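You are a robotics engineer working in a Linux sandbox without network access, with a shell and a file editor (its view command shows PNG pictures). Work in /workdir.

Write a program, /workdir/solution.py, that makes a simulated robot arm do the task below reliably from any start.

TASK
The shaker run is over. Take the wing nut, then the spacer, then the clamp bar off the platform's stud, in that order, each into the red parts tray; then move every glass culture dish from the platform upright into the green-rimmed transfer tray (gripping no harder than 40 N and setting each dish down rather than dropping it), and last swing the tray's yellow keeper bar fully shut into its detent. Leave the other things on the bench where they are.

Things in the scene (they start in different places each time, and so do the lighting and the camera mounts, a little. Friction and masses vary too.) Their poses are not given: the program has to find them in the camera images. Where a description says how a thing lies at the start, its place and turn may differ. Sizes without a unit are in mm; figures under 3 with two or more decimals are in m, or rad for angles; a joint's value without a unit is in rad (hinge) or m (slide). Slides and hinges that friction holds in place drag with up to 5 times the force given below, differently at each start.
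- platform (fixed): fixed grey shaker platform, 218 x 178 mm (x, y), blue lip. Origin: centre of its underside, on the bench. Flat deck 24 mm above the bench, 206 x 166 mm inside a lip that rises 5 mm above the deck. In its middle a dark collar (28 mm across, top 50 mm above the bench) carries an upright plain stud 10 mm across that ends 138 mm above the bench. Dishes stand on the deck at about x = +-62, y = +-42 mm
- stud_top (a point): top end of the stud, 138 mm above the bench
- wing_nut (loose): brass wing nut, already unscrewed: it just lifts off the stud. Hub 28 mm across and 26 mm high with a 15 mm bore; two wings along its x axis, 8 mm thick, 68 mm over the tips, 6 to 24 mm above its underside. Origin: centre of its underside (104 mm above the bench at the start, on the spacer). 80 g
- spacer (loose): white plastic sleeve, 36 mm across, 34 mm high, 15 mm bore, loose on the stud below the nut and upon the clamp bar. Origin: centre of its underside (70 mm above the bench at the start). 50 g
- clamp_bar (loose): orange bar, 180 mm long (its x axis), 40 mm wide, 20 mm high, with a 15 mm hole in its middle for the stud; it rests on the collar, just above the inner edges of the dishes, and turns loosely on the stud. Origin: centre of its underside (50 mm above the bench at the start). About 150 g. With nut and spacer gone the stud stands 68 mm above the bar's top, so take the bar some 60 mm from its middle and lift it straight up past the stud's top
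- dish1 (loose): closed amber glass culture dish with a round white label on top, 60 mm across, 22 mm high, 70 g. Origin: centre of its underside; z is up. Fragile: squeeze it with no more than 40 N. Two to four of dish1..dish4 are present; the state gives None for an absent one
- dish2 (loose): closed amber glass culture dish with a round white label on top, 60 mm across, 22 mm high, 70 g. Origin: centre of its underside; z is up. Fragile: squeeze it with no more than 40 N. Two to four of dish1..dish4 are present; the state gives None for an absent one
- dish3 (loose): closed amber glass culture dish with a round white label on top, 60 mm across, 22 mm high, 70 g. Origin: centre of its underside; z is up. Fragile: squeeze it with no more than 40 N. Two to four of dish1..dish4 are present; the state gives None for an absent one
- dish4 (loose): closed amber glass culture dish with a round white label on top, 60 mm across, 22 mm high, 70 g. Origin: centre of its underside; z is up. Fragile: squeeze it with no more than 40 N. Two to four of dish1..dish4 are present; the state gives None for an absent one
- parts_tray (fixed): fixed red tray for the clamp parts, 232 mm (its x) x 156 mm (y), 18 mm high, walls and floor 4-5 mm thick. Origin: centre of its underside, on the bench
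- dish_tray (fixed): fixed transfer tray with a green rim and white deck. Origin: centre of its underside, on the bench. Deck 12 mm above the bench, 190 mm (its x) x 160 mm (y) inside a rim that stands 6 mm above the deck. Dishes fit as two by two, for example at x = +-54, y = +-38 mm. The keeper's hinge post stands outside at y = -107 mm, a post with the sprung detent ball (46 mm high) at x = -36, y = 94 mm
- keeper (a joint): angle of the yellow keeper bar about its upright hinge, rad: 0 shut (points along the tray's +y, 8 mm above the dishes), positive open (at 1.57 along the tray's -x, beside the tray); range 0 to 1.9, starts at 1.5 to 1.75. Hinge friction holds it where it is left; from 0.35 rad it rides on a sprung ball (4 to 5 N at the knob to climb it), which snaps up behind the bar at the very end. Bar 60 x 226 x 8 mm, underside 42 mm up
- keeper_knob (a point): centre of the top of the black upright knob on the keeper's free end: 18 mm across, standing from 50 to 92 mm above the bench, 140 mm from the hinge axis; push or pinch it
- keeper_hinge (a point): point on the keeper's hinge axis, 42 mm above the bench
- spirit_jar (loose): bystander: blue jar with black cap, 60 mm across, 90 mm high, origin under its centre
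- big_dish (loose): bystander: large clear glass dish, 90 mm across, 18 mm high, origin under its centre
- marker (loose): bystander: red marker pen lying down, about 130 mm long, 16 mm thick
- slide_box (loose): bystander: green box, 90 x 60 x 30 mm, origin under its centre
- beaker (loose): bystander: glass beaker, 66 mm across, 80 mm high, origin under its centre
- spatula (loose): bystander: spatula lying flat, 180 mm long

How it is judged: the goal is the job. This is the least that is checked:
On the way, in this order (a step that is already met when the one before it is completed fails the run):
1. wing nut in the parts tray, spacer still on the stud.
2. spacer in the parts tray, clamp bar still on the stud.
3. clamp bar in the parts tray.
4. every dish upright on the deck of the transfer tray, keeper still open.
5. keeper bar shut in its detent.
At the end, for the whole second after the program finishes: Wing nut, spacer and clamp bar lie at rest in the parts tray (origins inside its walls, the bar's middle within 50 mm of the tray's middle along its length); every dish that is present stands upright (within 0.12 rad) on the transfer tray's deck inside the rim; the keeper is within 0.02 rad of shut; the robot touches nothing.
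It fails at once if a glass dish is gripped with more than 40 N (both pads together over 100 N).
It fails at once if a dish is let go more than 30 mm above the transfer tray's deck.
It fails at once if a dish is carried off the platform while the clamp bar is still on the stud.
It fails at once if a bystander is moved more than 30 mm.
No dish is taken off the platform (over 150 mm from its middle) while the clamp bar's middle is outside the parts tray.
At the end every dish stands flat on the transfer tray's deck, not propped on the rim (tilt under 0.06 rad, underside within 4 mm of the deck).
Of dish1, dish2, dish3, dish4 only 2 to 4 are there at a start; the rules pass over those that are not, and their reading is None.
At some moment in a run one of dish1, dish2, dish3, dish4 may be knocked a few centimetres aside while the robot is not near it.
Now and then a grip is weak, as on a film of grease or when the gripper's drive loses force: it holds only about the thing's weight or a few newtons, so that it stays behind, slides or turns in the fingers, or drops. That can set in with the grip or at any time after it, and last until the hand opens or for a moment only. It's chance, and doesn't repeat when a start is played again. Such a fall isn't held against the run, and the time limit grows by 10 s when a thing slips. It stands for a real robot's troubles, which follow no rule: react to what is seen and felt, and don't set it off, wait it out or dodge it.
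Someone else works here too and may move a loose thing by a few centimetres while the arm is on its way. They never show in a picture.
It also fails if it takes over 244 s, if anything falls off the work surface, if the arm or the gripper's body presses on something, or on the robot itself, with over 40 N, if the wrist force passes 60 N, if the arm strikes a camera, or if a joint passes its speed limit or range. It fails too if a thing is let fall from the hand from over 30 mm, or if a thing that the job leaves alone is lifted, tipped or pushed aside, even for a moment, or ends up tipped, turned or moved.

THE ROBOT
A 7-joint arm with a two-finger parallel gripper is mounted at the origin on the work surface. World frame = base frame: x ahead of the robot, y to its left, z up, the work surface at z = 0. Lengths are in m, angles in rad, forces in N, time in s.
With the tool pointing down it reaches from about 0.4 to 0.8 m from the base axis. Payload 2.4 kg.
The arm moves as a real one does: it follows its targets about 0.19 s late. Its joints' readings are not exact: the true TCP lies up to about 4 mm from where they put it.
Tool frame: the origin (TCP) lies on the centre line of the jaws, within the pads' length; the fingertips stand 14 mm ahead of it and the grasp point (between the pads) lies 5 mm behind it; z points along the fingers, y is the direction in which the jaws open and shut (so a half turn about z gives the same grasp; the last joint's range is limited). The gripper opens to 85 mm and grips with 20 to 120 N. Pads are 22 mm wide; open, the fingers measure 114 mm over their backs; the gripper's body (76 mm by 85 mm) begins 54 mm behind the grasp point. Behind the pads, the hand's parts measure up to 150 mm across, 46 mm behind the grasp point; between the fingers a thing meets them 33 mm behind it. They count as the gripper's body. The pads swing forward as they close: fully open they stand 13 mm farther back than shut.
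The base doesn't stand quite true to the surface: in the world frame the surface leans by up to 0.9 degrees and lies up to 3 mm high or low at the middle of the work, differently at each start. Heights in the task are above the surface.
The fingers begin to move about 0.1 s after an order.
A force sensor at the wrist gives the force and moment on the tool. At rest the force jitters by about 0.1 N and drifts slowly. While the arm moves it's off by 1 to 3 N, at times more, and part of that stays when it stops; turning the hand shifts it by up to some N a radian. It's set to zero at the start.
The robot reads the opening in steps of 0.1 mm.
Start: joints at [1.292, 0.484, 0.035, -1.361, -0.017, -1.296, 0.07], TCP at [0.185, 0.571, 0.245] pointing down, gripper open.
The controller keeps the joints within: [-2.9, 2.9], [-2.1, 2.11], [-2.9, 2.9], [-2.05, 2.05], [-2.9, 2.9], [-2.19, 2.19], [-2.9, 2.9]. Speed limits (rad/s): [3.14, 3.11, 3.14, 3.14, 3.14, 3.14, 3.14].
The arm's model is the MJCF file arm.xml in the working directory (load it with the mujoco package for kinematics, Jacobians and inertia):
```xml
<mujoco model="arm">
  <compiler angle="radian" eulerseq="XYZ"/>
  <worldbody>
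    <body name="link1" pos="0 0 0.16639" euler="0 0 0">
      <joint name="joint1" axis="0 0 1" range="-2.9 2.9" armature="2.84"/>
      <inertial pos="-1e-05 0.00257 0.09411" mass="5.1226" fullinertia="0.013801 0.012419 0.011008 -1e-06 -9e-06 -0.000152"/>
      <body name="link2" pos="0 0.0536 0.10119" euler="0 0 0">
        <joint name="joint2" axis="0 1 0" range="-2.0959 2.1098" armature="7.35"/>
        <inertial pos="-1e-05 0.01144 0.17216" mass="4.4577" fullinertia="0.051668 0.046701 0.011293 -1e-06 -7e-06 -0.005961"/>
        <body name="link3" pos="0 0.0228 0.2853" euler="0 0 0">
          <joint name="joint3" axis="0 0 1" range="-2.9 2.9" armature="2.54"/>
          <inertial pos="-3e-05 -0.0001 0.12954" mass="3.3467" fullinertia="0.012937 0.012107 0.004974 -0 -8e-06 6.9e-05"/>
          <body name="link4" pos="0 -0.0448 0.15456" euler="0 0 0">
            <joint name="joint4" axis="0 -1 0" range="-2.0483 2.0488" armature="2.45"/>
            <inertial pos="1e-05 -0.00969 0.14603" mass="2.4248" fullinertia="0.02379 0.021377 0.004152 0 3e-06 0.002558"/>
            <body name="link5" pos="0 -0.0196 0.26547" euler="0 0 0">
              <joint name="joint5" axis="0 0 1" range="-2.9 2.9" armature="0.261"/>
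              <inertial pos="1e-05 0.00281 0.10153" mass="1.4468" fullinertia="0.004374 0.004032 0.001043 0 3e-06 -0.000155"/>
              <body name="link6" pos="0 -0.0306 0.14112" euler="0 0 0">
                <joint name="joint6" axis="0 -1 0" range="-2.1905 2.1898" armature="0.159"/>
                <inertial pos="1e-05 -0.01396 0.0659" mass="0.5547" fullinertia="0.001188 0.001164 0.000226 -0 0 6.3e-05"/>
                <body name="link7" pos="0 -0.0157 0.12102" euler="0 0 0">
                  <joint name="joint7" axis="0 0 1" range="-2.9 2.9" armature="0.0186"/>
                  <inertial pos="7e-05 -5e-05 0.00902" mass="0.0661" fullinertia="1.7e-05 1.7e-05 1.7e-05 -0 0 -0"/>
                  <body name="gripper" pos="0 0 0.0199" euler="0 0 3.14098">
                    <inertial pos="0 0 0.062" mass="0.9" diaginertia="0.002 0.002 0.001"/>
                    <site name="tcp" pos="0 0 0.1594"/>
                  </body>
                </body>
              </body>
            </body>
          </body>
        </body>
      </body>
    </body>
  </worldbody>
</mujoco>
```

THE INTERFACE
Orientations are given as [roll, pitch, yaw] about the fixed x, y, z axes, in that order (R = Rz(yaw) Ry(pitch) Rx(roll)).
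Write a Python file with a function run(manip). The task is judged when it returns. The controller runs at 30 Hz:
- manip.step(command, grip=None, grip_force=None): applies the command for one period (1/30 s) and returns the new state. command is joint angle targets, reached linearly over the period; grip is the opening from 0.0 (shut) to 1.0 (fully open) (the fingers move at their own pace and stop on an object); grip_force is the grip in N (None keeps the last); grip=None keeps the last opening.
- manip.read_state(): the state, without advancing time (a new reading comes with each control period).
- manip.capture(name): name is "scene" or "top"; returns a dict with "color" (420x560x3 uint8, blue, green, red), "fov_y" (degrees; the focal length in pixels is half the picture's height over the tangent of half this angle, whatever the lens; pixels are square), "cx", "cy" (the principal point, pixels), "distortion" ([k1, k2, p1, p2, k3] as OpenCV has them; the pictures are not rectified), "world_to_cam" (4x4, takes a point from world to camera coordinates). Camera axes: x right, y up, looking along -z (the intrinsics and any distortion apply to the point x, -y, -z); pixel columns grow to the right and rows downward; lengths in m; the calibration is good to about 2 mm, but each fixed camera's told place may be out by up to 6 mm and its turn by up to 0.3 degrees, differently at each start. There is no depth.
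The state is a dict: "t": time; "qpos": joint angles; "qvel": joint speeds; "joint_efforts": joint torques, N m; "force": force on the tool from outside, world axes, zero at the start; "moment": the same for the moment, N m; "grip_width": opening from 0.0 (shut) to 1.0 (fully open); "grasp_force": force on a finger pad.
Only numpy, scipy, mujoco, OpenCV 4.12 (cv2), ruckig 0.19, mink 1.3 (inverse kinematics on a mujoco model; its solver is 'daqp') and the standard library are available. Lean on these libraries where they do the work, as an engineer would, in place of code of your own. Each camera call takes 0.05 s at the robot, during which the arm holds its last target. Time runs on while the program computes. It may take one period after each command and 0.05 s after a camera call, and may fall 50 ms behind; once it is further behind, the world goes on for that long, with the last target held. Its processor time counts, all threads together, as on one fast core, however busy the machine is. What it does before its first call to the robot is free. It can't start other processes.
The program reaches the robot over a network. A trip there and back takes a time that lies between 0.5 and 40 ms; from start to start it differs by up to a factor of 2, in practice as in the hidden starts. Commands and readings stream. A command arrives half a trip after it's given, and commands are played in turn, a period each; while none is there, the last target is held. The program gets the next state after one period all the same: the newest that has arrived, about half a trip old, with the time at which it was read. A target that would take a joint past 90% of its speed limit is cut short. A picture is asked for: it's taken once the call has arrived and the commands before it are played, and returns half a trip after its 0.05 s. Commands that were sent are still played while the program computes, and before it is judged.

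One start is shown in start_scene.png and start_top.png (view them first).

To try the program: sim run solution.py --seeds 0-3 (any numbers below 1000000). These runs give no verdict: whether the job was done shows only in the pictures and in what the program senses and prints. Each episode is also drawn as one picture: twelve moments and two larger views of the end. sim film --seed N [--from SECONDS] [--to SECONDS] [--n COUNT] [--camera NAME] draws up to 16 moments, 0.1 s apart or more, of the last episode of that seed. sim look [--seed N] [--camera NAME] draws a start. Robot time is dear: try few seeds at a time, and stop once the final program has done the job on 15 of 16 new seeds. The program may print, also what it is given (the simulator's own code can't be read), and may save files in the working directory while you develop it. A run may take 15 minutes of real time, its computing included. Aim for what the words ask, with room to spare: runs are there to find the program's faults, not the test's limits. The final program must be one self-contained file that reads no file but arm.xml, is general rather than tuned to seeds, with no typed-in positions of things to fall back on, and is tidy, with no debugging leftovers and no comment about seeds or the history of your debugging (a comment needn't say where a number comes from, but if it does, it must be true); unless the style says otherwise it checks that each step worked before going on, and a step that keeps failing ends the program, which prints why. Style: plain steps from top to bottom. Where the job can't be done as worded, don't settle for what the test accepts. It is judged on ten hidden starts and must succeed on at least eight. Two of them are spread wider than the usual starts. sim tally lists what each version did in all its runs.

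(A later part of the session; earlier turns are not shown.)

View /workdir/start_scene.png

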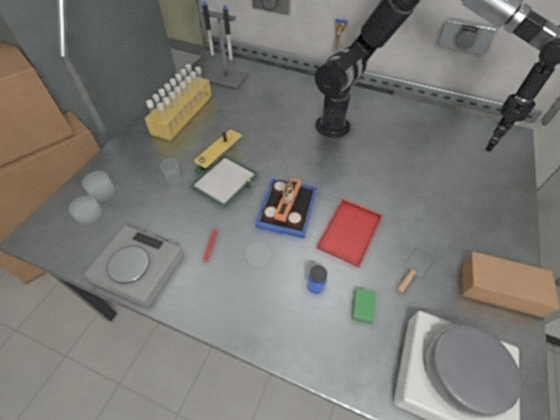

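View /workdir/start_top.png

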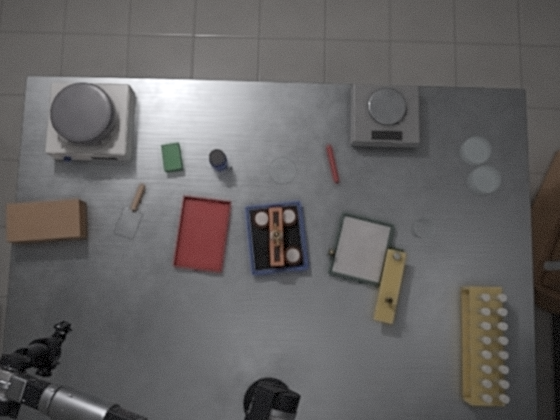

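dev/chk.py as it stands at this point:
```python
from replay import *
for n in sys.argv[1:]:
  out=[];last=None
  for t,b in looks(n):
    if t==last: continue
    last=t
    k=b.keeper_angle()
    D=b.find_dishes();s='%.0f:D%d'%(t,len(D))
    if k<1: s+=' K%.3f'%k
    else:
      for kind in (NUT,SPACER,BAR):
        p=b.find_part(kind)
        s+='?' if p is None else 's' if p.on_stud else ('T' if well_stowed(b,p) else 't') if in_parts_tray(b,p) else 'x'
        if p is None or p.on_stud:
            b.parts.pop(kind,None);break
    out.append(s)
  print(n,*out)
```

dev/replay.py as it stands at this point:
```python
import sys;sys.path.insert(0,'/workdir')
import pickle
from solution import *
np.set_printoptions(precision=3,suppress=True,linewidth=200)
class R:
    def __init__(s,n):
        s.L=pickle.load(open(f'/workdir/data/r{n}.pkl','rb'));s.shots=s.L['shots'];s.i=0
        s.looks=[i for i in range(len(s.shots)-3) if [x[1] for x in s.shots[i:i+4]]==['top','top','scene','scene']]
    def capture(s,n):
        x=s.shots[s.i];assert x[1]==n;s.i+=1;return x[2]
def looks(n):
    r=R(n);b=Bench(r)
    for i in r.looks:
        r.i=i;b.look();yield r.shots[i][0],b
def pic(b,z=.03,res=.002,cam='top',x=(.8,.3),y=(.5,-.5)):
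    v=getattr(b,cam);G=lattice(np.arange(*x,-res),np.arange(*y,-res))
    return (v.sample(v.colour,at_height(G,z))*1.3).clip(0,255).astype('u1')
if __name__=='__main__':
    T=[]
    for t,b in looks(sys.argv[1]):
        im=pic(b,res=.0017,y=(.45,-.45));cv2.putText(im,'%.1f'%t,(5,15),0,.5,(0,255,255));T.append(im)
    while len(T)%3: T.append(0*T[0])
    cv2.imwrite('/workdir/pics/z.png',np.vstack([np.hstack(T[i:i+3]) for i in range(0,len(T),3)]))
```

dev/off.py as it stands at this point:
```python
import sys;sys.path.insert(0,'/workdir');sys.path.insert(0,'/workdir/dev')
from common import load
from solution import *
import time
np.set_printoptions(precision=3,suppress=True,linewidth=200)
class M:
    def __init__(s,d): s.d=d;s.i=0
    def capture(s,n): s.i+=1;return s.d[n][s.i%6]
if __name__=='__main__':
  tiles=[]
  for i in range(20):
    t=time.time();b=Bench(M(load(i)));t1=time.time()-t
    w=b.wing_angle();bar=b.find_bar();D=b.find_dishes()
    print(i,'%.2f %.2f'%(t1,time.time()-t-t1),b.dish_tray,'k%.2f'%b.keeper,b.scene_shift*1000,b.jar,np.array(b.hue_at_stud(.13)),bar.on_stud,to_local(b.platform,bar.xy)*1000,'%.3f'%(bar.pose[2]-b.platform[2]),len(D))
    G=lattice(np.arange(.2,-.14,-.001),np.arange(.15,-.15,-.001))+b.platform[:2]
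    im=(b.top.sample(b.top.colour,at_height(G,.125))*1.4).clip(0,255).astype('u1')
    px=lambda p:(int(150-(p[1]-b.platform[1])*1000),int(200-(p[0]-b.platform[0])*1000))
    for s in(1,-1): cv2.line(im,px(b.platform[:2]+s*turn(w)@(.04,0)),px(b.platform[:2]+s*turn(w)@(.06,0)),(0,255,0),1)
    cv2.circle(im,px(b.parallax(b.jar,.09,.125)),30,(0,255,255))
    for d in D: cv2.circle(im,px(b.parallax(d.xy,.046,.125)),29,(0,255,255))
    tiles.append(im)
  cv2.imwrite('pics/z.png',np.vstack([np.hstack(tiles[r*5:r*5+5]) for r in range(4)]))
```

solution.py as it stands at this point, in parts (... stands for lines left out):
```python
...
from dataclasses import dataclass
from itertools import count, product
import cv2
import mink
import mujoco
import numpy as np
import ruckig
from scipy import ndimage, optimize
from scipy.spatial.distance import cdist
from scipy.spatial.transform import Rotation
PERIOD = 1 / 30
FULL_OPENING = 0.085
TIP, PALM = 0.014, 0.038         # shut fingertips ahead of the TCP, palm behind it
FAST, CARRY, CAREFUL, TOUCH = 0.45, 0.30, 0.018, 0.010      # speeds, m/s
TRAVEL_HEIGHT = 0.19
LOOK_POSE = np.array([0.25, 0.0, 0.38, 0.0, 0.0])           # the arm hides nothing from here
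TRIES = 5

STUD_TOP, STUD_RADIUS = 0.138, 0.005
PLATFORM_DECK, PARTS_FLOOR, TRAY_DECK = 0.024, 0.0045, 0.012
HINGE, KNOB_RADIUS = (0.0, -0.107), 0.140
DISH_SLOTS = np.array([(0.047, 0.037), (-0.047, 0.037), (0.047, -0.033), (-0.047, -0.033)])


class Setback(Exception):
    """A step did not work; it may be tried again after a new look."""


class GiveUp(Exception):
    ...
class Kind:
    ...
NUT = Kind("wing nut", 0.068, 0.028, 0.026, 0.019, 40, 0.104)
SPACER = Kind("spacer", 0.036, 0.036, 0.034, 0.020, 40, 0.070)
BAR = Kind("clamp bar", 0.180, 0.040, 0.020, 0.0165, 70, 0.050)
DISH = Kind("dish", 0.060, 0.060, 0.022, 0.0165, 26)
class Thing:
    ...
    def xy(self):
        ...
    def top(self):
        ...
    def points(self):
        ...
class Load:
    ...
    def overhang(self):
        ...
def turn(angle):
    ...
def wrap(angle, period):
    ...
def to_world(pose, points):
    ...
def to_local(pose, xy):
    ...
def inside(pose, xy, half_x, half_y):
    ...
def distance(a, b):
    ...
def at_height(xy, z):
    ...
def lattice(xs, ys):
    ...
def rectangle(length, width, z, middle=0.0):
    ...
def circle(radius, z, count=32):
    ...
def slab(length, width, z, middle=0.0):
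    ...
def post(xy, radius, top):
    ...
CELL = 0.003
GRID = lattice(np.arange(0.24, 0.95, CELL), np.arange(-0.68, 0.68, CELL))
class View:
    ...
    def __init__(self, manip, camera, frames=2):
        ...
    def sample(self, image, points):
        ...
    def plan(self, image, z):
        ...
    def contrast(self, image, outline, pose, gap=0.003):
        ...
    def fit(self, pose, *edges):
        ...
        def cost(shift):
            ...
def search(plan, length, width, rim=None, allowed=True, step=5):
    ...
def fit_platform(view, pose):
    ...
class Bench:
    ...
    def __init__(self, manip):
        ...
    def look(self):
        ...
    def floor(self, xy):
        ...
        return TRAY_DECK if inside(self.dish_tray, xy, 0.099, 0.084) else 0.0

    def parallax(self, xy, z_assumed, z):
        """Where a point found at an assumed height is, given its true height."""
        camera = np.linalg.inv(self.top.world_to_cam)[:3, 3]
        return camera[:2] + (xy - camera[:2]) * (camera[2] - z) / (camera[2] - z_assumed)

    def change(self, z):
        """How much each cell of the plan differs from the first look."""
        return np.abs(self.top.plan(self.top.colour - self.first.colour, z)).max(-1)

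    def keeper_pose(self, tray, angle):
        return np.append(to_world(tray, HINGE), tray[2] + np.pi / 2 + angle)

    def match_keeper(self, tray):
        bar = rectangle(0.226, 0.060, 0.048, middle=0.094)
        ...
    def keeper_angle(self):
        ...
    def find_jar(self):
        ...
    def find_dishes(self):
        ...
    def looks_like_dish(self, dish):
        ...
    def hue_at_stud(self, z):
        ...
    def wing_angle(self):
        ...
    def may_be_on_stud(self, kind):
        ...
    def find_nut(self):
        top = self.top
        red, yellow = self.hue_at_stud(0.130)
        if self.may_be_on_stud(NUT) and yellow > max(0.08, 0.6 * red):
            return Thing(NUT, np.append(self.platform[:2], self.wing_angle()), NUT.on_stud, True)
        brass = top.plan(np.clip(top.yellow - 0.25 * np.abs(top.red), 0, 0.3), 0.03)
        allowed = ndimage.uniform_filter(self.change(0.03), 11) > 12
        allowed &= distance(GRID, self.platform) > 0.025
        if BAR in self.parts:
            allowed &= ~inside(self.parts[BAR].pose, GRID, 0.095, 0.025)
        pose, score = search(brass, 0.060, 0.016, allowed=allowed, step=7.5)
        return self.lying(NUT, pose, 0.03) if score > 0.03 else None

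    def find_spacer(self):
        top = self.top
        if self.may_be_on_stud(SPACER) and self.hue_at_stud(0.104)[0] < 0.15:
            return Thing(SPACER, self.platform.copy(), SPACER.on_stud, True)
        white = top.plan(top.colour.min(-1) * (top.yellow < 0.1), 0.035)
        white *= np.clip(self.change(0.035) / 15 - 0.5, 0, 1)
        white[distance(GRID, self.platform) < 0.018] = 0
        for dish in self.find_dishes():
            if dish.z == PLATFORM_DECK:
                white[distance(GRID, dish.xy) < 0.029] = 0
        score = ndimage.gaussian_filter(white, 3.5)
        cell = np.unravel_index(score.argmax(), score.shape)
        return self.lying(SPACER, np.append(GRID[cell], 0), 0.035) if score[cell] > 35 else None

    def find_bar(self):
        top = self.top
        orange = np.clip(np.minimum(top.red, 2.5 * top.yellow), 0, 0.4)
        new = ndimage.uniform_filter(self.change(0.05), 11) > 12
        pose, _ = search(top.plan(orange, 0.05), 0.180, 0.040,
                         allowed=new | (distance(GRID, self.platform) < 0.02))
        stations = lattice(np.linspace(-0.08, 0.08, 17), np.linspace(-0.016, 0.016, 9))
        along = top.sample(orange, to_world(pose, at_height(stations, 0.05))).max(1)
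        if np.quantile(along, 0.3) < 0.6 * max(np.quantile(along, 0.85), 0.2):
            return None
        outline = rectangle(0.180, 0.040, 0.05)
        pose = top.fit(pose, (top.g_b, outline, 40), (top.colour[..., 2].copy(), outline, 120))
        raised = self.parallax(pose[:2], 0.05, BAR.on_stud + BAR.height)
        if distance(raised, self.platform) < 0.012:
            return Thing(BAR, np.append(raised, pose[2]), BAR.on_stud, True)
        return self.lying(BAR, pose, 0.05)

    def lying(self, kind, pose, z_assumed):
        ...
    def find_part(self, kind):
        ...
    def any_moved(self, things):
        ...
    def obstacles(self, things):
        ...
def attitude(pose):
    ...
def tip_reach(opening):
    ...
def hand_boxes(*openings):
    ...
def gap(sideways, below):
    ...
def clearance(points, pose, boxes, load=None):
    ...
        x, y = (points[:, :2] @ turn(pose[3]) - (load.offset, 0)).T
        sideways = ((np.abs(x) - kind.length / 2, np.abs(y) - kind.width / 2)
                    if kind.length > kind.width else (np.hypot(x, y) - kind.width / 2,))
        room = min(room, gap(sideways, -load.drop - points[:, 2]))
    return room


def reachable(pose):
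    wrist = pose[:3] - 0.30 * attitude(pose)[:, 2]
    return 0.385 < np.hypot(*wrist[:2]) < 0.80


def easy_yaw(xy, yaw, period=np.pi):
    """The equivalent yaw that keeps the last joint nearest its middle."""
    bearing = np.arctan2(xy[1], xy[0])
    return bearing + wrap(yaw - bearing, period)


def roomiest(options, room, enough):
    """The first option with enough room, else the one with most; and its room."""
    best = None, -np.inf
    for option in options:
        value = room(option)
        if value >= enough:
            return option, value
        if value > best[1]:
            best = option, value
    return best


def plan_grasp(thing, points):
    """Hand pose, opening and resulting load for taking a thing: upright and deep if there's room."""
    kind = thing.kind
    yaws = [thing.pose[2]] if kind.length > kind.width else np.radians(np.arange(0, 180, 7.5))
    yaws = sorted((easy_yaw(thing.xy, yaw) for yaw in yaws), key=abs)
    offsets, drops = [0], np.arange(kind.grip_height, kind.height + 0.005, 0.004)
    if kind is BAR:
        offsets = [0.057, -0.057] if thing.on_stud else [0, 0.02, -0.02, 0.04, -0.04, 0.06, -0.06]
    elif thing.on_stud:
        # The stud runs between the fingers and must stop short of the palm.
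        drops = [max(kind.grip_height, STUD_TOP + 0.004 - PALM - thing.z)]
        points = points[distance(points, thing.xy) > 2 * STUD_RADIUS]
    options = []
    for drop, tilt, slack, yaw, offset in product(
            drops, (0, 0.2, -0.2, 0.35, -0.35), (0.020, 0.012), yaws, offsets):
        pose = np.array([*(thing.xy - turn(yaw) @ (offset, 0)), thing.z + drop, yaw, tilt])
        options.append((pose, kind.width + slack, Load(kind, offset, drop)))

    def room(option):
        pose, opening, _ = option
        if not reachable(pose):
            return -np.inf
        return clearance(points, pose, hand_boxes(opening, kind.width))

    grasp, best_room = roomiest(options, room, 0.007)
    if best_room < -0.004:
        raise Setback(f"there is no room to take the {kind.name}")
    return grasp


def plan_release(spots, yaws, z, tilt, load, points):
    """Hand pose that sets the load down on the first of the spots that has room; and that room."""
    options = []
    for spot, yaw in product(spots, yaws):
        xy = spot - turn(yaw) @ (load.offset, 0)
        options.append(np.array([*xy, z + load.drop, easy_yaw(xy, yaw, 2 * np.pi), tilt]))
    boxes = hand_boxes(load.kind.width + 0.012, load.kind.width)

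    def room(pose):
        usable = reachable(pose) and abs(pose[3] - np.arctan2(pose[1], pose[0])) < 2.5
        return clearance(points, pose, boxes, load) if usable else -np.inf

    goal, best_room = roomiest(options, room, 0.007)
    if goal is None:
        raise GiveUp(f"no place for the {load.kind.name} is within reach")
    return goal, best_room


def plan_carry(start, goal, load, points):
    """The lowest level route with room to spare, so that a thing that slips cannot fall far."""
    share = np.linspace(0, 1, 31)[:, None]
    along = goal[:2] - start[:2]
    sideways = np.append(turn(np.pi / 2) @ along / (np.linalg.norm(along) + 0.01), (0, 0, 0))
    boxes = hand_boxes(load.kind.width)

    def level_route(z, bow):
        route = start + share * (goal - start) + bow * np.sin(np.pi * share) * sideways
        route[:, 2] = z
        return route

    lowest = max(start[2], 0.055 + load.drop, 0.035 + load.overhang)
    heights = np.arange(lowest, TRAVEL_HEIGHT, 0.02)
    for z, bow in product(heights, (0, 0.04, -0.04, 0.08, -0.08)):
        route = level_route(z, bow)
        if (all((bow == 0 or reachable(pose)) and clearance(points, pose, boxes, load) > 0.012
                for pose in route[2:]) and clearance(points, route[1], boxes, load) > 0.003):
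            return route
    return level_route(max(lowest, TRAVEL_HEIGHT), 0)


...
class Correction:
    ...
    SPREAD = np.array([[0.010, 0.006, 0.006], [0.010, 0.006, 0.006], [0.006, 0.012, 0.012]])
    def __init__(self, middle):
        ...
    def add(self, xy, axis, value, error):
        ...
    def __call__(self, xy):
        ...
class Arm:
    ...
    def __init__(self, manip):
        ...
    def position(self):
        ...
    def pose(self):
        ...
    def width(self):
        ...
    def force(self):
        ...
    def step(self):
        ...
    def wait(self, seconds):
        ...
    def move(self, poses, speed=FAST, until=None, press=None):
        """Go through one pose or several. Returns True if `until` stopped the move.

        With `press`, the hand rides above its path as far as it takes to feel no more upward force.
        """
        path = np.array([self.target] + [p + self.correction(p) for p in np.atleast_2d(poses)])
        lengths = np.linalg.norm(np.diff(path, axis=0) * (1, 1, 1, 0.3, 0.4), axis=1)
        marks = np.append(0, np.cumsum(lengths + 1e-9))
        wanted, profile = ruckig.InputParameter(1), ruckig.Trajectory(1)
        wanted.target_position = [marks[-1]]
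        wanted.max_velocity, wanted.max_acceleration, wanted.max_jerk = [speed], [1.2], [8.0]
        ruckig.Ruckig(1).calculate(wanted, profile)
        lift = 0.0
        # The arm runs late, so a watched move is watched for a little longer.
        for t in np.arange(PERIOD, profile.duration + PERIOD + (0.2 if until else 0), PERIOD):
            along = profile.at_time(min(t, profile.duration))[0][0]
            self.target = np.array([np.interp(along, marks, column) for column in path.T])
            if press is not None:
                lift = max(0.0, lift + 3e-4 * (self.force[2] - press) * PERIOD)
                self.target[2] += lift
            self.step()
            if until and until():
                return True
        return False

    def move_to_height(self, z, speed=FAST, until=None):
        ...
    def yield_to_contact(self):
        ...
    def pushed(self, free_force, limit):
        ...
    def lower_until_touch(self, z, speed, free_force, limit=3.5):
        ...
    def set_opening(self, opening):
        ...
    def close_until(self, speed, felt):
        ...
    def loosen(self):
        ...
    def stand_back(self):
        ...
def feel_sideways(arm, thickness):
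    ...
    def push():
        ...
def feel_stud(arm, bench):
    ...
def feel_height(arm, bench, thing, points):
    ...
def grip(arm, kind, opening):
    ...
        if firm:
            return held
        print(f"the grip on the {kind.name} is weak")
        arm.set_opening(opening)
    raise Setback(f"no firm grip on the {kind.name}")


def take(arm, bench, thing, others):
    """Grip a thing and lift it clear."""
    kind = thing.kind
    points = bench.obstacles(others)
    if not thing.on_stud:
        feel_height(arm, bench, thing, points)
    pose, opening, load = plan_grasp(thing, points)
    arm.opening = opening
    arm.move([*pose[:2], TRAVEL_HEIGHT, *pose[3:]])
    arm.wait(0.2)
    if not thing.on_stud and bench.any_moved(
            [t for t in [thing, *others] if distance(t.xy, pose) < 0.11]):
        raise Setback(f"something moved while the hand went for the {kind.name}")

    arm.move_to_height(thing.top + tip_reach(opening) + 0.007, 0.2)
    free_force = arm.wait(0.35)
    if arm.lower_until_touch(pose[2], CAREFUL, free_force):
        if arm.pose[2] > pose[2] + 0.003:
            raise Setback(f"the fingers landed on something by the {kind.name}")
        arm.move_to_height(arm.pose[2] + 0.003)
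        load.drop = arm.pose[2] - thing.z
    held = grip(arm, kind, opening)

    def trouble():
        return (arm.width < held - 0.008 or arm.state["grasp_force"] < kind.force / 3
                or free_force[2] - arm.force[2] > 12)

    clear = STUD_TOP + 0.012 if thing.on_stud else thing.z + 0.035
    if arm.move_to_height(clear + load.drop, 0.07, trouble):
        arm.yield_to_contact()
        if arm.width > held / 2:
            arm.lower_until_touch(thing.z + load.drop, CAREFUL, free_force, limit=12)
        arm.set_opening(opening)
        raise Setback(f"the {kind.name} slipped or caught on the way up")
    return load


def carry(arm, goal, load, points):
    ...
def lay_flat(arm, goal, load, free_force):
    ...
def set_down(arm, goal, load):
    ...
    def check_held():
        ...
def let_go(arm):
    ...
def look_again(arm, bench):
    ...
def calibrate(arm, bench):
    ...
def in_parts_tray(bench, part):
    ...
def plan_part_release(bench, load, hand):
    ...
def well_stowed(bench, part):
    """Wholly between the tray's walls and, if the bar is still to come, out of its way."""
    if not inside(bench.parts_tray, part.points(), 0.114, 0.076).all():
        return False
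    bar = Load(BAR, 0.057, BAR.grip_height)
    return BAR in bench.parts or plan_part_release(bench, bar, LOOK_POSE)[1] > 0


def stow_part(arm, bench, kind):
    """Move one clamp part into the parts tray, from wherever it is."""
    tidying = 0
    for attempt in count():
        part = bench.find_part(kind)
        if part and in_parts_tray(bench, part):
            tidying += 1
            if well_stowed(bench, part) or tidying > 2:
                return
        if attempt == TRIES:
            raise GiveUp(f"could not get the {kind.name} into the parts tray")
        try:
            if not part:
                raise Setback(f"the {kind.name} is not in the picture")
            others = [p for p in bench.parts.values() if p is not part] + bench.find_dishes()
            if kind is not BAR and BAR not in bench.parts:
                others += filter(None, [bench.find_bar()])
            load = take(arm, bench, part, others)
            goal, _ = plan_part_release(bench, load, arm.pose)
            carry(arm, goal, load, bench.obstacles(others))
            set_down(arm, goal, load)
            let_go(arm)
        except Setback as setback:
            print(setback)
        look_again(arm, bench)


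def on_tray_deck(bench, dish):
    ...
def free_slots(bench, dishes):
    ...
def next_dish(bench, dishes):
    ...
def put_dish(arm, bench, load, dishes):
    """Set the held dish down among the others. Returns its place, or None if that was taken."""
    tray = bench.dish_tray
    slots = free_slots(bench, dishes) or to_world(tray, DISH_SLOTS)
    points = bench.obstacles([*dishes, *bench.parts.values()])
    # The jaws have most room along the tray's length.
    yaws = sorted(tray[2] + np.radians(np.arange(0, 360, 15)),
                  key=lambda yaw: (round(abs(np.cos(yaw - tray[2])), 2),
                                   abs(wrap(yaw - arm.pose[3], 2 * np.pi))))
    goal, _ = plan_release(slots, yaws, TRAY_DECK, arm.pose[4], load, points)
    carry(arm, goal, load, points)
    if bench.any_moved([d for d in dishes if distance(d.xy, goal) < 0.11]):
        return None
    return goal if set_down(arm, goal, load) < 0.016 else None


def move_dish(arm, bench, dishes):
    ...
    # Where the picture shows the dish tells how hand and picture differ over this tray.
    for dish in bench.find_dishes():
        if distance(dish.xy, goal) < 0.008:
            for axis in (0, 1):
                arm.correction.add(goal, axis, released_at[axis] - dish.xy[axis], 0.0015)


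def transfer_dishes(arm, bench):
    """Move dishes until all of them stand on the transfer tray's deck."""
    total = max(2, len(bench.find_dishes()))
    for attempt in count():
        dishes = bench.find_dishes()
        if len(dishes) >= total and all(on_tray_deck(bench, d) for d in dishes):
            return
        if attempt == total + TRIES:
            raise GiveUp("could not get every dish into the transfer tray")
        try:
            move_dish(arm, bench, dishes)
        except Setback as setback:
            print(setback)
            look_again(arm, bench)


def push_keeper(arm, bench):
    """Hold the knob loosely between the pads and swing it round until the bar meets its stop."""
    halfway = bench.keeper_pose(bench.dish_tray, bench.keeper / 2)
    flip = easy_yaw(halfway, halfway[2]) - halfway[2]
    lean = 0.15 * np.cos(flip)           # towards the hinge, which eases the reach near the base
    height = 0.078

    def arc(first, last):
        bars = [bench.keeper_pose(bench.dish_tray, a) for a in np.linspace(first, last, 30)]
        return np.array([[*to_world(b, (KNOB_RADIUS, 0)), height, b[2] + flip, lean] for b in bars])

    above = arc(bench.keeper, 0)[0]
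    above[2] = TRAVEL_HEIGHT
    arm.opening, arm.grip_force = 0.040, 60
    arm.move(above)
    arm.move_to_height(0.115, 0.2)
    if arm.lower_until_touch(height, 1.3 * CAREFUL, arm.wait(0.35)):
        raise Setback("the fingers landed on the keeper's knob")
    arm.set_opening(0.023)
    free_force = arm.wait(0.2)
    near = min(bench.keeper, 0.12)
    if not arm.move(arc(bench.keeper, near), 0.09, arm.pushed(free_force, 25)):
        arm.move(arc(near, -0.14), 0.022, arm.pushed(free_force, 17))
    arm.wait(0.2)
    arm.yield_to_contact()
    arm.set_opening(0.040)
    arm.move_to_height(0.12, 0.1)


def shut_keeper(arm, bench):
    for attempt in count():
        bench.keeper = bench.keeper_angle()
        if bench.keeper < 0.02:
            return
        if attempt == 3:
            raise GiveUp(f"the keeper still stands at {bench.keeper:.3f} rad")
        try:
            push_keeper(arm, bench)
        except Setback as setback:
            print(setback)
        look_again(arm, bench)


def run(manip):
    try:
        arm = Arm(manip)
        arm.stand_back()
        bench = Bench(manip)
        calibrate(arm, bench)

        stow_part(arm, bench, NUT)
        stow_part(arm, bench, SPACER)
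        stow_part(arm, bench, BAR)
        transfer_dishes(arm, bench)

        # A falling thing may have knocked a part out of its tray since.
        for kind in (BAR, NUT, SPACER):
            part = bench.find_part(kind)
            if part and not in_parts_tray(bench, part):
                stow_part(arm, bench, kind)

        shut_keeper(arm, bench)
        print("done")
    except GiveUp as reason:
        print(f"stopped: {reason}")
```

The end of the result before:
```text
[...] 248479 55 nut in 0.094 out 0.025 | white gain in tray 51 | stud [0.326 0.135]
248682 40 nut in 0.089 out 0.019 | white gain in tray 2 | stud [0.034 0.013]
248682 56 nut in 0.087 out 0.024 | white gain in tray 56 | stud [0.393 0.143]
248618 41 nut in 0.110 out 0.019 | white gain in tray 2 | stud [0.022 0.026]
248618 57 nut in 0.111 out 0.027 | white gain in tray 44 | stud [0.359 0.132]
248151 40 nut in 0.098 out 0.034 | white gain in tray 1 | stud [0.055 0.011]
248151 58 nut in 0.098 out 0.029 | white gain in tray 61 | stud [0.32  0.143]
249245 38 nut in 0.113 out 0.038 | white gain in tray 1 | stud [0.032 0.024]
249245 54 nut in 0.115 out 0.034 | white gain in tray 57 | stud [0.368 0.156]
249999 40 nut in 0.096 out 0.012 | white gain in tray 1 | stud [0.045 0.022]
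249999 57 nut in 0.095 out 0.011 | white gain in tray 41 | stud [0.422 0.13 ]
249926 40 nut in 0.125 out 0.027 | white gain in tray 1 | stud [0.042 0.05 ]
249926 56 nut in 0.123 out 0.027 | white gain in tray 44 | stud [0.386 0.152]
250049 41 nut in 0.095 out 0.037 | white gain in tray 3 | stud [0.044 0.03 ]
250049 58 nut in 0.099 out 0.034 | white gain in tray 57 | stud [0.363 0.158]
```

```bash
cd /workdir; python - <<'E'
exec(open('dev/ed.py').read())
rep('''    def change(self, z):
        """How much each cell of the plan differs from the first look."""
        return np.abs(self.top.plan(self.top.colour - self.first.colour, z)).max(-1)
''','''    def change(self, z, since=None):
        """How much each cell of the plan differs from an earlier view, by default the first."""
        return np.abs(self.top.plan(self.top.colour - (since or self.first).colour, z)).max(-1)

    def parts_tray_changed(self, since):
        change = ndimage.uniform_filter(self.change(0.03, since), 5)
        return change[inside(self.parts_tray, GRID, 0.116, 0.078)].max() > 25
''')
rep("if score > 0.03 else None","if score > 0.045 else None")
between('''        white = top.plan(top.colour.min(-1) * (top.yellow < 0.1)''','''    def find_bar(''','''        # In the red tray any new white is the spacer; elsewhere it may also be a dish's label.
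        white = top.plan(top.colour.min(-1) * (top.yellow < 0.1), 0.035)
        gain = np.maximum(white - top.plan(self.first.colour.min(-1), 0.035), 0)
        score = ndimage.gaussian_filter(gain * inside(self.parts_tray, GRID, 0.116, 0.078), 3.5)
        if score.max() < 28:
            white *= np.clip(self.change(0.035) / 15 - 0.5, 0, 1)
            white[distance(GRID, self.platform) < 0.018] = 0
            white[inside(self.dish_tray, GRID, 0.1, 0.085)] = 0
            for dish in self.find_dishes():
                if dish.z == PLATFORM_DECK:
                    white[distance(GRID, dish.xy) < 0.029] = 0
            score = ndimage.gaussian_filter(white, 3.5)
            if score.max() < 35:
                return None
        cell = np.unravel_index(score.argmax(), score.shape)
        return self.lying(SPACER, np.append(GRID[cell], 0), 0.035)

''')
between('''def reachable''','''def roomiest''','''def twist(pose):
    """Roughly how far a hand pose turns the last joint from its middle."""
    return pose[..., 3] - np.arctan2(pose[..., 1], pose[..., 0]) + 0.25


def reachable(pose):
    wrist = pose[:3] - 0.30 * attitude(pose)[:, 2]
    return 0.385 < np.hypot(*wrist[:2]) < 0.80 and abs(twist(pose)) < 2.1


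def easy_yaw(xy, yaw, period=np.pi):
    """The equivalent yaw that twists the last joint least."""
    excess = twist(np.array([*xy[:2], 0, yaw]))
    return yaw - excess + wrap(excess, period)


''')
rep('''def plan_grasp(thing, points):
    """Hand pose, opening and resulting load for taking a thing: upright and deep if there's room."""
''','''def plan_grasp(thing, points, placeable=None):
    """Hand pose, opening and resulting load for taking a thing: upright and deep if there's room.

    `placeable(load, pose)` rules out grasps with which the thing could not be put away.
    """
''')
rep('''        pose, opening, _ = option
        if not reachable(pose):
            return -np.inf
        return clearance(points, pose, hand_boxes(opening, kind.width))
''','''        pose, opening, load = option
        if not reachable(pose):
            return -np.inf
        value = clearance(points, pose, hand_boxes(opening, kind.width))
        return -np.inf if placeable and value > -0.004 and not placeable(load, pose) else value
''')
rep("if best_room < -0.004:","if best_room <= -0.004:")
between('''    def room(pose):
        usable''','''def plan_carry''','''    def room(pose):
        return clearance(points, pose, boxes, load) if reachable(pose) else -np.inf

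    return roomiest(options, room, 0.007)


''')
rep('''        lengths = np.linalg.norm(np.diff(path, axis=0) * (1, 1, 1, 0.3, 0.4), axis=1)
''','''        paced = np.column_stack([path[:, :3], 0.33 * twist(path), 0.4 * path[:, 4]])
        lengths = np.linalg.norm(np.diff(paced, axis=0), axis=1)
''')
rep("def take(arm, bench, thing, others):","def take(arm, bench, thing, others, placeable=None):")
rep("pose, opening, load = plan_grasp(thing, points)","pose, opening, load = plan_grasp(thing, points, placeable)")
rep('''    tidying = 0
''','''    def placeable(load, pose):
        return plan_part_release(bench, load, pose)[0] is not None

    tidying = 0
''')
rep("take(arm, bench, part, others)","take(arm, bench, part, others, placeable)")
rep('''    bar = Load(BAR, 0.057, BAR.grip_height)
    return BAR in bench.parts or plan_part_release(bench, bar, LOOK_POSE)[1] > 0
''','''    return BAR in bench.parts or any(
        plan_part_release(bench, Load(BAR, offset, BAR.grip_height), LOOK_POSE)[1] > 0
        for offset in BAR_GRIPS)
''')
rep("offsets = [0.057, -0.057] if","offsets = BAR_GRIPS if")
rep('''DISH_SLOTS = np''','''BAR_GRIPS = (0.057, -0.057)      # far enough from the bar's middle for the hand to miss the stud
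DISH_SLOTS = np''')
rep('''TRAY_DECK, arm.pose[4], load, points)
''','''TRAY_DECK, arm.pose[4], load, points)
    if goal is None:
        raise GiveUp("no place on the transfer tray is within reach")
''')
between('''        transfer_dishes(arm, bench)

''','''        shut_keeper(arm, bench)''','''        stowed = bench.top

        transfer_dishes(arm, bench)
        if bench.parts_tray_changed(since=stowed):       # a dish that fell may have hit a part
            for kind in (BAR, NUT, SPACER):
                stow_part(arm, bench, kind)

''')
save()
E
cat > dev/mc.py <<'E'
import sys;sys.path.insert(0,'/workdir')
from solution import *
np.set_printoptions(precision=3,suppress=True,linewidth=200)
class M:
    def __init__(s): s.q=np.array([1.292, 0.484, 0.035, -1.361, -0.017, -1.296, 0.07]);s.v=0;s.e=0;s.n=0;s.lim=0
    def read_state(s): return dict(qpos=s.q,grip_width=1,force=np.zeros(3),grasp_force=0)
    def step(s,q,*a):
        s.v=max(s.v,abs(q-s.q).max()*30);s.q=q.copy();s.n+=1;s.lim=np.maximum(s.lim,abs(q))
        if s.A.target[2]<.15: s.e=max(s.e,np.linalg.norm(s.A.hand_task.compute_error(s.A.ik)[:3]))
        return s.read_state()
rng=np.random.default_rng(int(sys.argv[1]));bad=0;V=[];Ee=[];lim=0
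for it in range(110):
    while True:
        p=rng.uniform((.38,-.15,-.7),(.72,.42,.7));r=rng.uniform((.38,-.15,-.35),(.72,.45,.35));g=rng.uniform((.42,-.4,-.4),(.7,-.13,.2))
        if min(distance(p,r),distance(p,g),distance(r,g))>.22 and all(.42<np.hypot(*x[:2])<.75 for x in (p,r,g)): break
    b=Bench.__new__(Bench);b.platform,b.parts_tray,b.dish_tray=p,r,g;b.keeper=rng.uniform(1.5,1.75);b.jar=np.array([.95,0]);b.parts={};b.any_moved=lambda t:False
    D=[Thing(DISH,np.append(to_world(p,np.array([x*.062,y*.042])+rng.uniform(-.004,.004,2)),0),.024) for x in(1,-1) for y in(1,-1)]
    while True:
        l=to_local(p,D[0].xy)*rng.choice([1],2)+rng.uniform(-.045,.045,2)
        if np.hypot(*l)>.044 and (abs(l)<(.073,.053)).all() and all(distance(to_world(p,l),d.xy)>.06 for d in D[1:]): D[0].pose[:2]=to_world(p,l);break
    if it%2: 
        for d in D: d.pose[:2]=2*p[:2]-d.xy
    m=M();m.A=a=Arm(m);stage='';rooms=[]
    def go(pose,load,goal,pts,lift):
        a.move([*pose[:2],TRAVEL_HEIGHT,*pose[3:]]);a.move(pose,.2);a.move_to_height(lift,.2);carry(a,goal(),load,pts);a.move_to_height(goal.g[2],.15);a.stand_back()
    try:
        a.stand_back()
        for k in (NUT,SPACER,BAR):
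            stage=k.name;t=Thing(k,np.append(p[:2],p[2]+(rng.uniform(-.2,.2) if k is BAR else rng.uniform(0,3.14))),k.on_stud,True);b.parts[k]=t
            pts=b.obstacles([x for x in b.parts.values() if x is not t]+D)
            pose,o,load=plan_grasp(t,pts,lambda l,q:plan_part_release(b,l,q)[0] is not None)
            def goal(): goal.g,rm=plan_part_release(b,load,a.pose);rooms.append(rm);return goal.g
            go(pose,load,goal,pts,.15+load.drop)
            b.parts[k]=Thing(k,np.append(goal.g[:2]+turn(goal.g[3])@(load.offset,0),goal.g[3]),PARTS_FLOOR)
            if not well_stowed(b,b.parts[k]): print(it,'not well',stage,r)
        for i in range(4):
            stage=f'dish{i}';d=next_dish(b,D);O=[x for x in D if x is not d];pts=b.obstacles(O+list(b.parts.values()))
            pose,o,load=plan_grasp(d,pts);rooms.append(clearance(pts,pose,hand_boxes(o,.06)))
            def goal():
                goal.g,rm=plan_release(free_slots(b,O),sorted(g[2]+np.radians(np.arange(0,360,15)),key=lambda y:(round(abs(np.cos(y-g[2])),2),abs(wrap(y-a.pose[3],2*np.pi)))),TRAY_DECK,a.pose[4],load,pts);rooms.append(rm);return goal.g
            go(pose,load,goal,pts,.075);d.pose[:2]=goal.g[:2];d.z=TRAY_DECK
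        stage='keeper';push_keeper(a,b);a.stand_back()
        if min(rooms)<.003 or m.e>.002: print(it,'tight',np.array(rooms),'%.4f'%m.e,p,r,g)
    except (GiveUp,Setback,TypeError) as e: bad+=1;print(it,stage,e,p,r,g,a.target,m.q)
    V.append(m.v);lim=np.maximum(lim,m.lim)
print('bad',bad,np.quantile(V,[.5,.9,1]),lim)
E
time python dev/mc.py 0
```

```text
0 tight [0.008 0.013 0.009 0.008 0.008 0.008 0.008 0.007 0.008 0.018 0.008] 0.0027 [ 0.683 -0.021  0.172] [0.409 0.35  0.201] [ 0.487 -0.163 -0.365]
21 tight [0.008 0.013 0.009 0.01  0.008 0.009 0.008 0.008 0.008 0.008 0.008] 0.0115 [0.415 0.418 0.216] [ 0.537  0.19  -0.331] [ 0.487 -0.137 -0.351]
23 tight [0.008 0.013 0.009 0.008 0.008 0.008 0.008 0.001 0.01  0.008 0.008] 0.0007 [ 0.432  0.031 -0.626] [0.719 0.104 0.125] [ 0.5   -0.362 -0.284]
60 tight [0.008 0.013 0.009 0.008 0.008 0.008 0.008 0.008 0.008 0.009 0.008] 0.0162 [ 0.638  0.258 -0.229] [0.465 0.429 0.111] [ 0.449 -0.193 -0.382]
64 tight [0.008 0.013 0.009 0.008 0.008 0.008 0.008 0.008 0.008 0.008 0.008] 0.0121 [ 0.462  0.306 -0.568] [0.642 0.116 0.213] [ 0.424 -0.197 -0.153]
77 tight [0.008 0.013 0.009 0.007 0.008 0.008 0.008 0.002 0.008 0.008 0.008] 0.0002 [ 0.419  0.134 -0.55 ] [0.414 0.387 0.062] [ 0.627 -0.36  -0.365]
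95 keeper the arm cannot reach where it has to go [0.571 0.026 0.66 ] [ 0.406  0.377 -0.094] [ 0.431 -0.172 -0.339] [ 0.262 -0.149  0.25  -0.276 -0.102] [ 0.774 -0.255 -0.872 -2.018 -0.215 -1.219  0.237]
108 dish3 'NoneType' object is not subscriptable [0.404 0.2   0.286] [0.608 0.022 0.099] [ 0.671 -0.333 -0.269] [0.329 0.224 0.075 0.    0.   ] [ 1.247  0.563 -0.706 -1.972  0.51  -0.789  0.248]
bad 2 [1.68  1.802 2.5  ] [1.646 2.071 2.357 2.018 2.037 2.161 2.227]

real	0m57.586s
user	0m57.993s
sys	0m0.132s
```

```bash
cd /workdir; python - <<'E'
exec(open('dev/ed.py').read())
rep("< 0.80 and","< 0.81 and")
between('''    lean = 0.15 * np.cos(flip)''','''    above = arc(''','''    height = 0.078

    def arc(first, last):
        bars = [bench.keeper_pose(bench.dish_tray, a) for a in np.linspace(first, last, 30)]
        return np.array([[*to_world(b, (KNOB_RADIUS, 0)), height, b[2] + flip, tilt] for b in bars])

    # Leaning the hand towards the hinge lets the fingers come nearer to the base.
    for lean in (0, 0.15, 0.3, 0.45):
        tilt = lean * np.cos(flip)
        if all(reachable(pose) for pose in arc(bench.keeper, 0)):
            break

''')
save()
E
for i in 0 1 2; do python dev/mc.py $i & done; wait
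python dev/chk.py 229223 231104 230925 238091 239822 246950 248479 248682 248618 248151 249999 249926 250049
python - <<'E'
import sys;sys.path.insert(0,'/workdir/dev')
from replay import *
for n in ('249245','238091','248479','250049'):
    r=R(n);b=Bench(r);D=b.find_dishes()
    r.i=r.looks[2]+2;r0=r.i;o=[]
    for d in D: r.i=r0;o.append(b.any_moved([d]))
    r.i=r.looks[2];b.look();print(n,o,[round(min(distance(d.xy,e.xy) for e in b.find_dishes()),3) for d in D])
for n in ('248682','248618','246950'):
    st=None
    for t,b in looks(n):
        if st is None and (p:=b.find_bar()) and in_parts_tray(b,p): st=b.top
        if st: print(round(t),b.parts_tray_changed(st),round(ndimage.uniform_filter(b.change(0.03, st), 5)[inside(b.parts_tray, GRID, 0.116, 0.078)].max()),end='; ')
    print()
E
```

```text
5 tight [0.008 0.013 0.009 0.008 0.008 0.002 0.008 0.008 0.008 0.008 0.008] 0.0004 [ 0.438  0.182 -0.416] [0.566 0.42  0.255] [ 0.489 -0.153 -0.16 ]
47 tight [ 0.008  0.013 -0.017  0.008  0.008  0.011  0.008  0.008  0.008  0.008  0.008] 0.0003 [ 0.705 -0.053 -0.471] [0.43  0.055 0.088] [ 0.641 -0.376 -0.362]
63 keeper the arm cannot reach where it has to go [0.423 0.116 0.523] [ 0.66   0.013 -0.317] [ 0.477 -0.139 -0.275] [ 0.277 -0.097  0.295 -0.081 -0.201] [ 0.792 -0.412 -0.646 -2.018 -0.287 -1.303  0.297]
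79 dish1 there is no room to take the dish [ 0.38   0.188 -0.511] [ 0.596  0.271 -0.22 ] [ 0.489 -0.389 -0.382] [0.25 0.   0.38 0.   0.  ] [ 0.68  -0.363 -0.341 -1.892 -0.119 -1.593  0.358]
84 keeper the arm cannot reach where it has to go [ 0.431  0.389 -0.468] [ 0.579  0.081 -0.241] [ 0.433 -0.211 -0.397] [ 0.253 -0.099  0.311 -0.101 -0.164] [ 0.853 -0.501 -0.62  -2.018 -0.327 -1.42   0.396]
92 keeper the arm cannot reach where it has to go [ 0.703 -0.032 -0.413] [0.687 0.212 0.021] [ 0.45  -0.174 -0.306] [ 0.264 -0.085  0.308 -0.137 -0.17 ] [ 0.841 -0.46  -0.6   -2.018 -0.306 -1.388  0.434]
93 keeper the arm cannot reach where it has to go [ 0.654 -0.02  -0.064] [0.504 0.226 0.131] [ 0.426 -0.156  0.054] [ 0.288 -0.249  0.218  0.177 -0.383] [ 0.484  0.048 -1.208 -2.018  0.416 -0.896 -1.112]
108 keeper the arm cannot reach where it has to go [0.411 0.227 0.564] [ 0.661 -0.059 -0.299] [ 0.423 -0.15   0.175] [ 0.298 -0.243  0.226  0.257 -0.365] [ 0.476  0.036 -1.163 -2.001  0.382 -0.928 -1.126]
bad 6 [1.675 1.831 2.5  ] [1.646 1.209 1.241 2.018 0.984 1.791 2.492]
12 tight [ 0.008  0.013 -0.017  0.008  0.008  0.008  0.008  0.008  0.008  0.008  0.008] 0.0003 [ 0.571  0.346 -0.424] [ 0.415  0.086 -0.254] [ 0.576 -0.245 -0.321]
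39 keeper the arm cannot reach where it has to go [ 0.681 -0.052  0.126] [ 0.382  0.357 -0.061] [ 0.481 -0.145 -0.349] [ 0.275 -0.079  0.304 -0.132 -0.179] [ 0.836 -0.429 -0.603 -2.018 -0.294 -1.353  0.423]
71 keeper the arm cannot reach where it has to go [ 0.534  0.067 -0.13 ] [0.527 0.445 0.214] [ 0.431 -0.236 -0.393] [ 0.255 -0.105  0.307 -0.17  -0.172] [ 0.842 -0.489 -0.631 -2.018 -0.333 -1.404  0.44 ]
73 tight [ 0.008  0.013 -0.007  0.007  0.008  0.007  0.008  0.008  0.008  0.008  0.008] 0.0003 [ 0.528  0.395 -0.162] [ 0.432  0.044 -0.015] [ 0.501 -0.286  0.024]
83 tight [ 0.008  0.013 -0.02   0.008  0.008  0.008  0.009  0.008  0.008  0.008  0.008] 0.0003 [ 0.561  0.382 -0.292] [ 0.422  0.042 -0.133] [ 0.669 -0.22   0.035]
95 keeper the arm cannot reach where it has to go [ 0.493  0.033 -0.141] [ 0.56   0.324 -0.071] [ 0.428 -0.214 -0.399] [ 0.252 -0.1    0.308 -0.134 -0.171] [ 0.85  -0.499 -0.622 -2.018 -0.331 -1.415  0.422]
96 keeper the arm cannot reach where it has to go [ 0.712 -0.113  0.048] [ 0.535  0.025 -0.263] [ 0.442 -0.179 -0.295] [ 0.261 -0.086  0.309 -0.133 -0.167] [ 0.832 -0.464 -0.595 -2.018 -0.304 -1.394  0.426]
103 tight [ 0.008  0.013 -0.02   0.008  0.008  0.01   0.009  0.009  0.008  0.008  0.008] 0.0003 [ 0.604 -0.044  0.378] [0.403 0.133 0.092] [ 0.675 -0.304 -0.361]
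105 keeper the arm cannot reach where it has to go [ 0.59   0.019 -0.102] [ 0.662  0.287 -0.241] [ 0.454 -0.176 -0.191] [ 0.271 -0.13   0.291 -0.014 -0.211] [ 0.705 -0.408 -0.695 -2.018 -0.268 -1.268  0.101]
106 tight [ 0.008  0.013 -0.017  0.008  0.008  0.008  0.008  0.009  0.008  0.008  0.008] 0.0003 [0.718 0.151 0.548] [ 0.427  0.013 -0.258] [ 0.531 -0.232 -0.198]
107 tight [ 0.008  0.013  0.009  0.008  0.008 -0.002  0.013  0.008  0.008  0.009  0.008] 0.0002 [ 0.425  0.05  -0.418] [ 0.703  0.171 -0.154] [ 0.426 -0.251 -0.076]
bad 5 [1.65  1.817 2.5  ] [1.646 2.074 2.295 2.018 2.214 2.161 2.196]
0 keeper the arm cannot reach where it has to go [ 0.683 -0.021  0.172] [0.409 0.35  0.201] [ 0.487 -0.163 -0.365] [ 0.279 -0.092  0.299 -0.151 -0.193] [ 0.868 -0.43  -0.656 -2.018 -0.318 -1.331  0.428]
21 keeper the arm cannot reach where it has to go [0.415 0.418 0.216] [ 0.537  0.19  -0.331] [ 0.487 -0.137 -0.351] [ 0.279 -0.076  0.301 -0.16  -0.186] [ 0.882 -0.427 -0.624 -2.018 -0.309 -1.345  0.477]
23 tight [0.008 0.013 0.009 0.008 0.008 0.008 0.008 0.001 0.01  0.008 0.008] 0.0007 [ 0.432  0.031 -0.626] [0.719 0.104 0.125] [ 0.5   -0.362 -0.284]
60 keeper the arm cannot reach where it has to go [ 0.638  0.258 -0.229] [0.465 0.429 0.111] [ 0.449 -0.193 -0.382] [ 0.26  -0.097  0.306 -0.116 -0.175] [ 0.857 -0.481 -0.632 -2.018 -0.325 -1.393  0.405]
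64 keeper the arm cannot reach where it has to go [ 0.462  0.306 -0.568] [0.642 0.116 0.213] [ 0.424 -0.197 -0.153] [ 0.258 -0.14   0.293  0.008 -0.206] [ 0.577 -0.398 -0.657 -2.018 -0.227 -1.271 -0.021]
77 tight [0.008 0.013 0.009 0.007 0.008 0.008 0.008 0.002 0.008 0.008 0.008] 0.0002 [ 0.419  0.134 -0.55 ] [0.414 0.387 0.062] [ 0.627 -0.36  -0.365]
95 keeper the arm cannot reach where it has to go [0.571 0.026 0.66 ] [ 0.406  0.377 -0.094] [ 0.431 -0.172 -0.339] [ 0.256 -0.075  0.314 -0.139 -0.155] [ 0.804 -0.463 -0.546 -2.018 -0.282 -1.416  0.444]
bad 5 [1.68  1.825 2.5  ] [1.646 1.207 1.176 2.018 1.208 1.767 2.227]
229223 2:D3s 36:D3Ts 53:D3TTs 70:D3TTT 87:D3TTT 103:D3TTT 120:D3TTT 139:D0 K0.005
231104 2:D4s 37:D3Ts 54:D3TTs 71:D4TTT 87:D4TTT 103:D4TTT 120:D4TTT 136:D4TTT 147:D4TTT
230925 2:D3s 38:D3Ts 54:D3TTs 70:D3TTT 86:D3TTT 104:D3TTT 121:D3TTT 140:D0 K0.002
238091 2:D2s 36:D2xs 59:D1Ts 72:D2Tts 90:D2tTs 102:D2TTT 115:D2TTT 132:D2TTT 148:D2TTT 168:D0 K-0.005
239822 2:D3s 40:D3Ts 53:D3Txs 63:D3Txs 74:D3Txs 85:D3Txs 95:D3Txs
246950 2:D3s 38:D3Ts 54:D3TTs 88:D3TTT 101:D3TTT 122:D3TTT 135:D3TTT 151:D3TTT 170:D3TTT 189:D0 K-0.009
248479 2:D4s 39:D3Ts 55:D3TTs 77:D3TTT 95:D3TTT 111:D3TTT 129:D3TTT 137:D3TTT 145:D3TTT 164:D0 K-0.000
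248682 2:D4s 40:D4Ts 56:D4TTs 78:D4TTT 95:D4TTT 112:D4TTT 129:D4TTT 146:D4TTT 155:D4TTT 163:D4TTT 171:D4TTT 178:D4TTT 186:D4TTT
248618 2:D4s 41:D3Ts 57:D3TTs 80:D4TTT 97:D4TTT 114:D4TTT 132:D4TTT 150:D4TTT 169:D0 K-0.000
248151 2:D2s 40:D3Ts 58:D2TTs 80:D2TTT 97:D2TTT 113:D2TTT 132:D0 K0.000
249999 2:D3s 40:D3Ts 57:D3TTs 79:D3TTT 96:D3TTT 113:D3TTT 132:D3TTT 151:D0 K0.008
249926 2:D2s 40:D2Ts 56:D2TTs 78:D2TTT 96:D2TTT 114:D2TTT 133:D0 K0.008
250049 2:D2s 41:D2Ts 58:D2TTs 83:D2TTT 100:D2TTT 118:D2TTT 136:D0 K0.012
249245 [True, False, False] [np.float64(0.048), np.float64(0.001), np.float64(0.0)]
238091 [False, False] [np.float64(0.001), np.float64(0.152)]
248479 [False, False, False, True] [np.float64(0.0), np.float64(0.0), np.float64(0.0), np.float64(0.081)]
250049 [False, True] [np.float64(0.001), np.float64(0.014)]
78 False 0; 95 False 5; 112 False 4; 129 False 4; 146 False 5; 155 False 4; 163 False 4; 171 False 4; 178 False 4; 186 False 4; 
80 False 0; 97 False 3; 114 False 3; 132 False 3; 150 False 3; 169 False 4; 
88 False 0; 101 True 112; 122 False 10; 135 True 38; 151 False 9; 170 False 9; 189 False 6;
```

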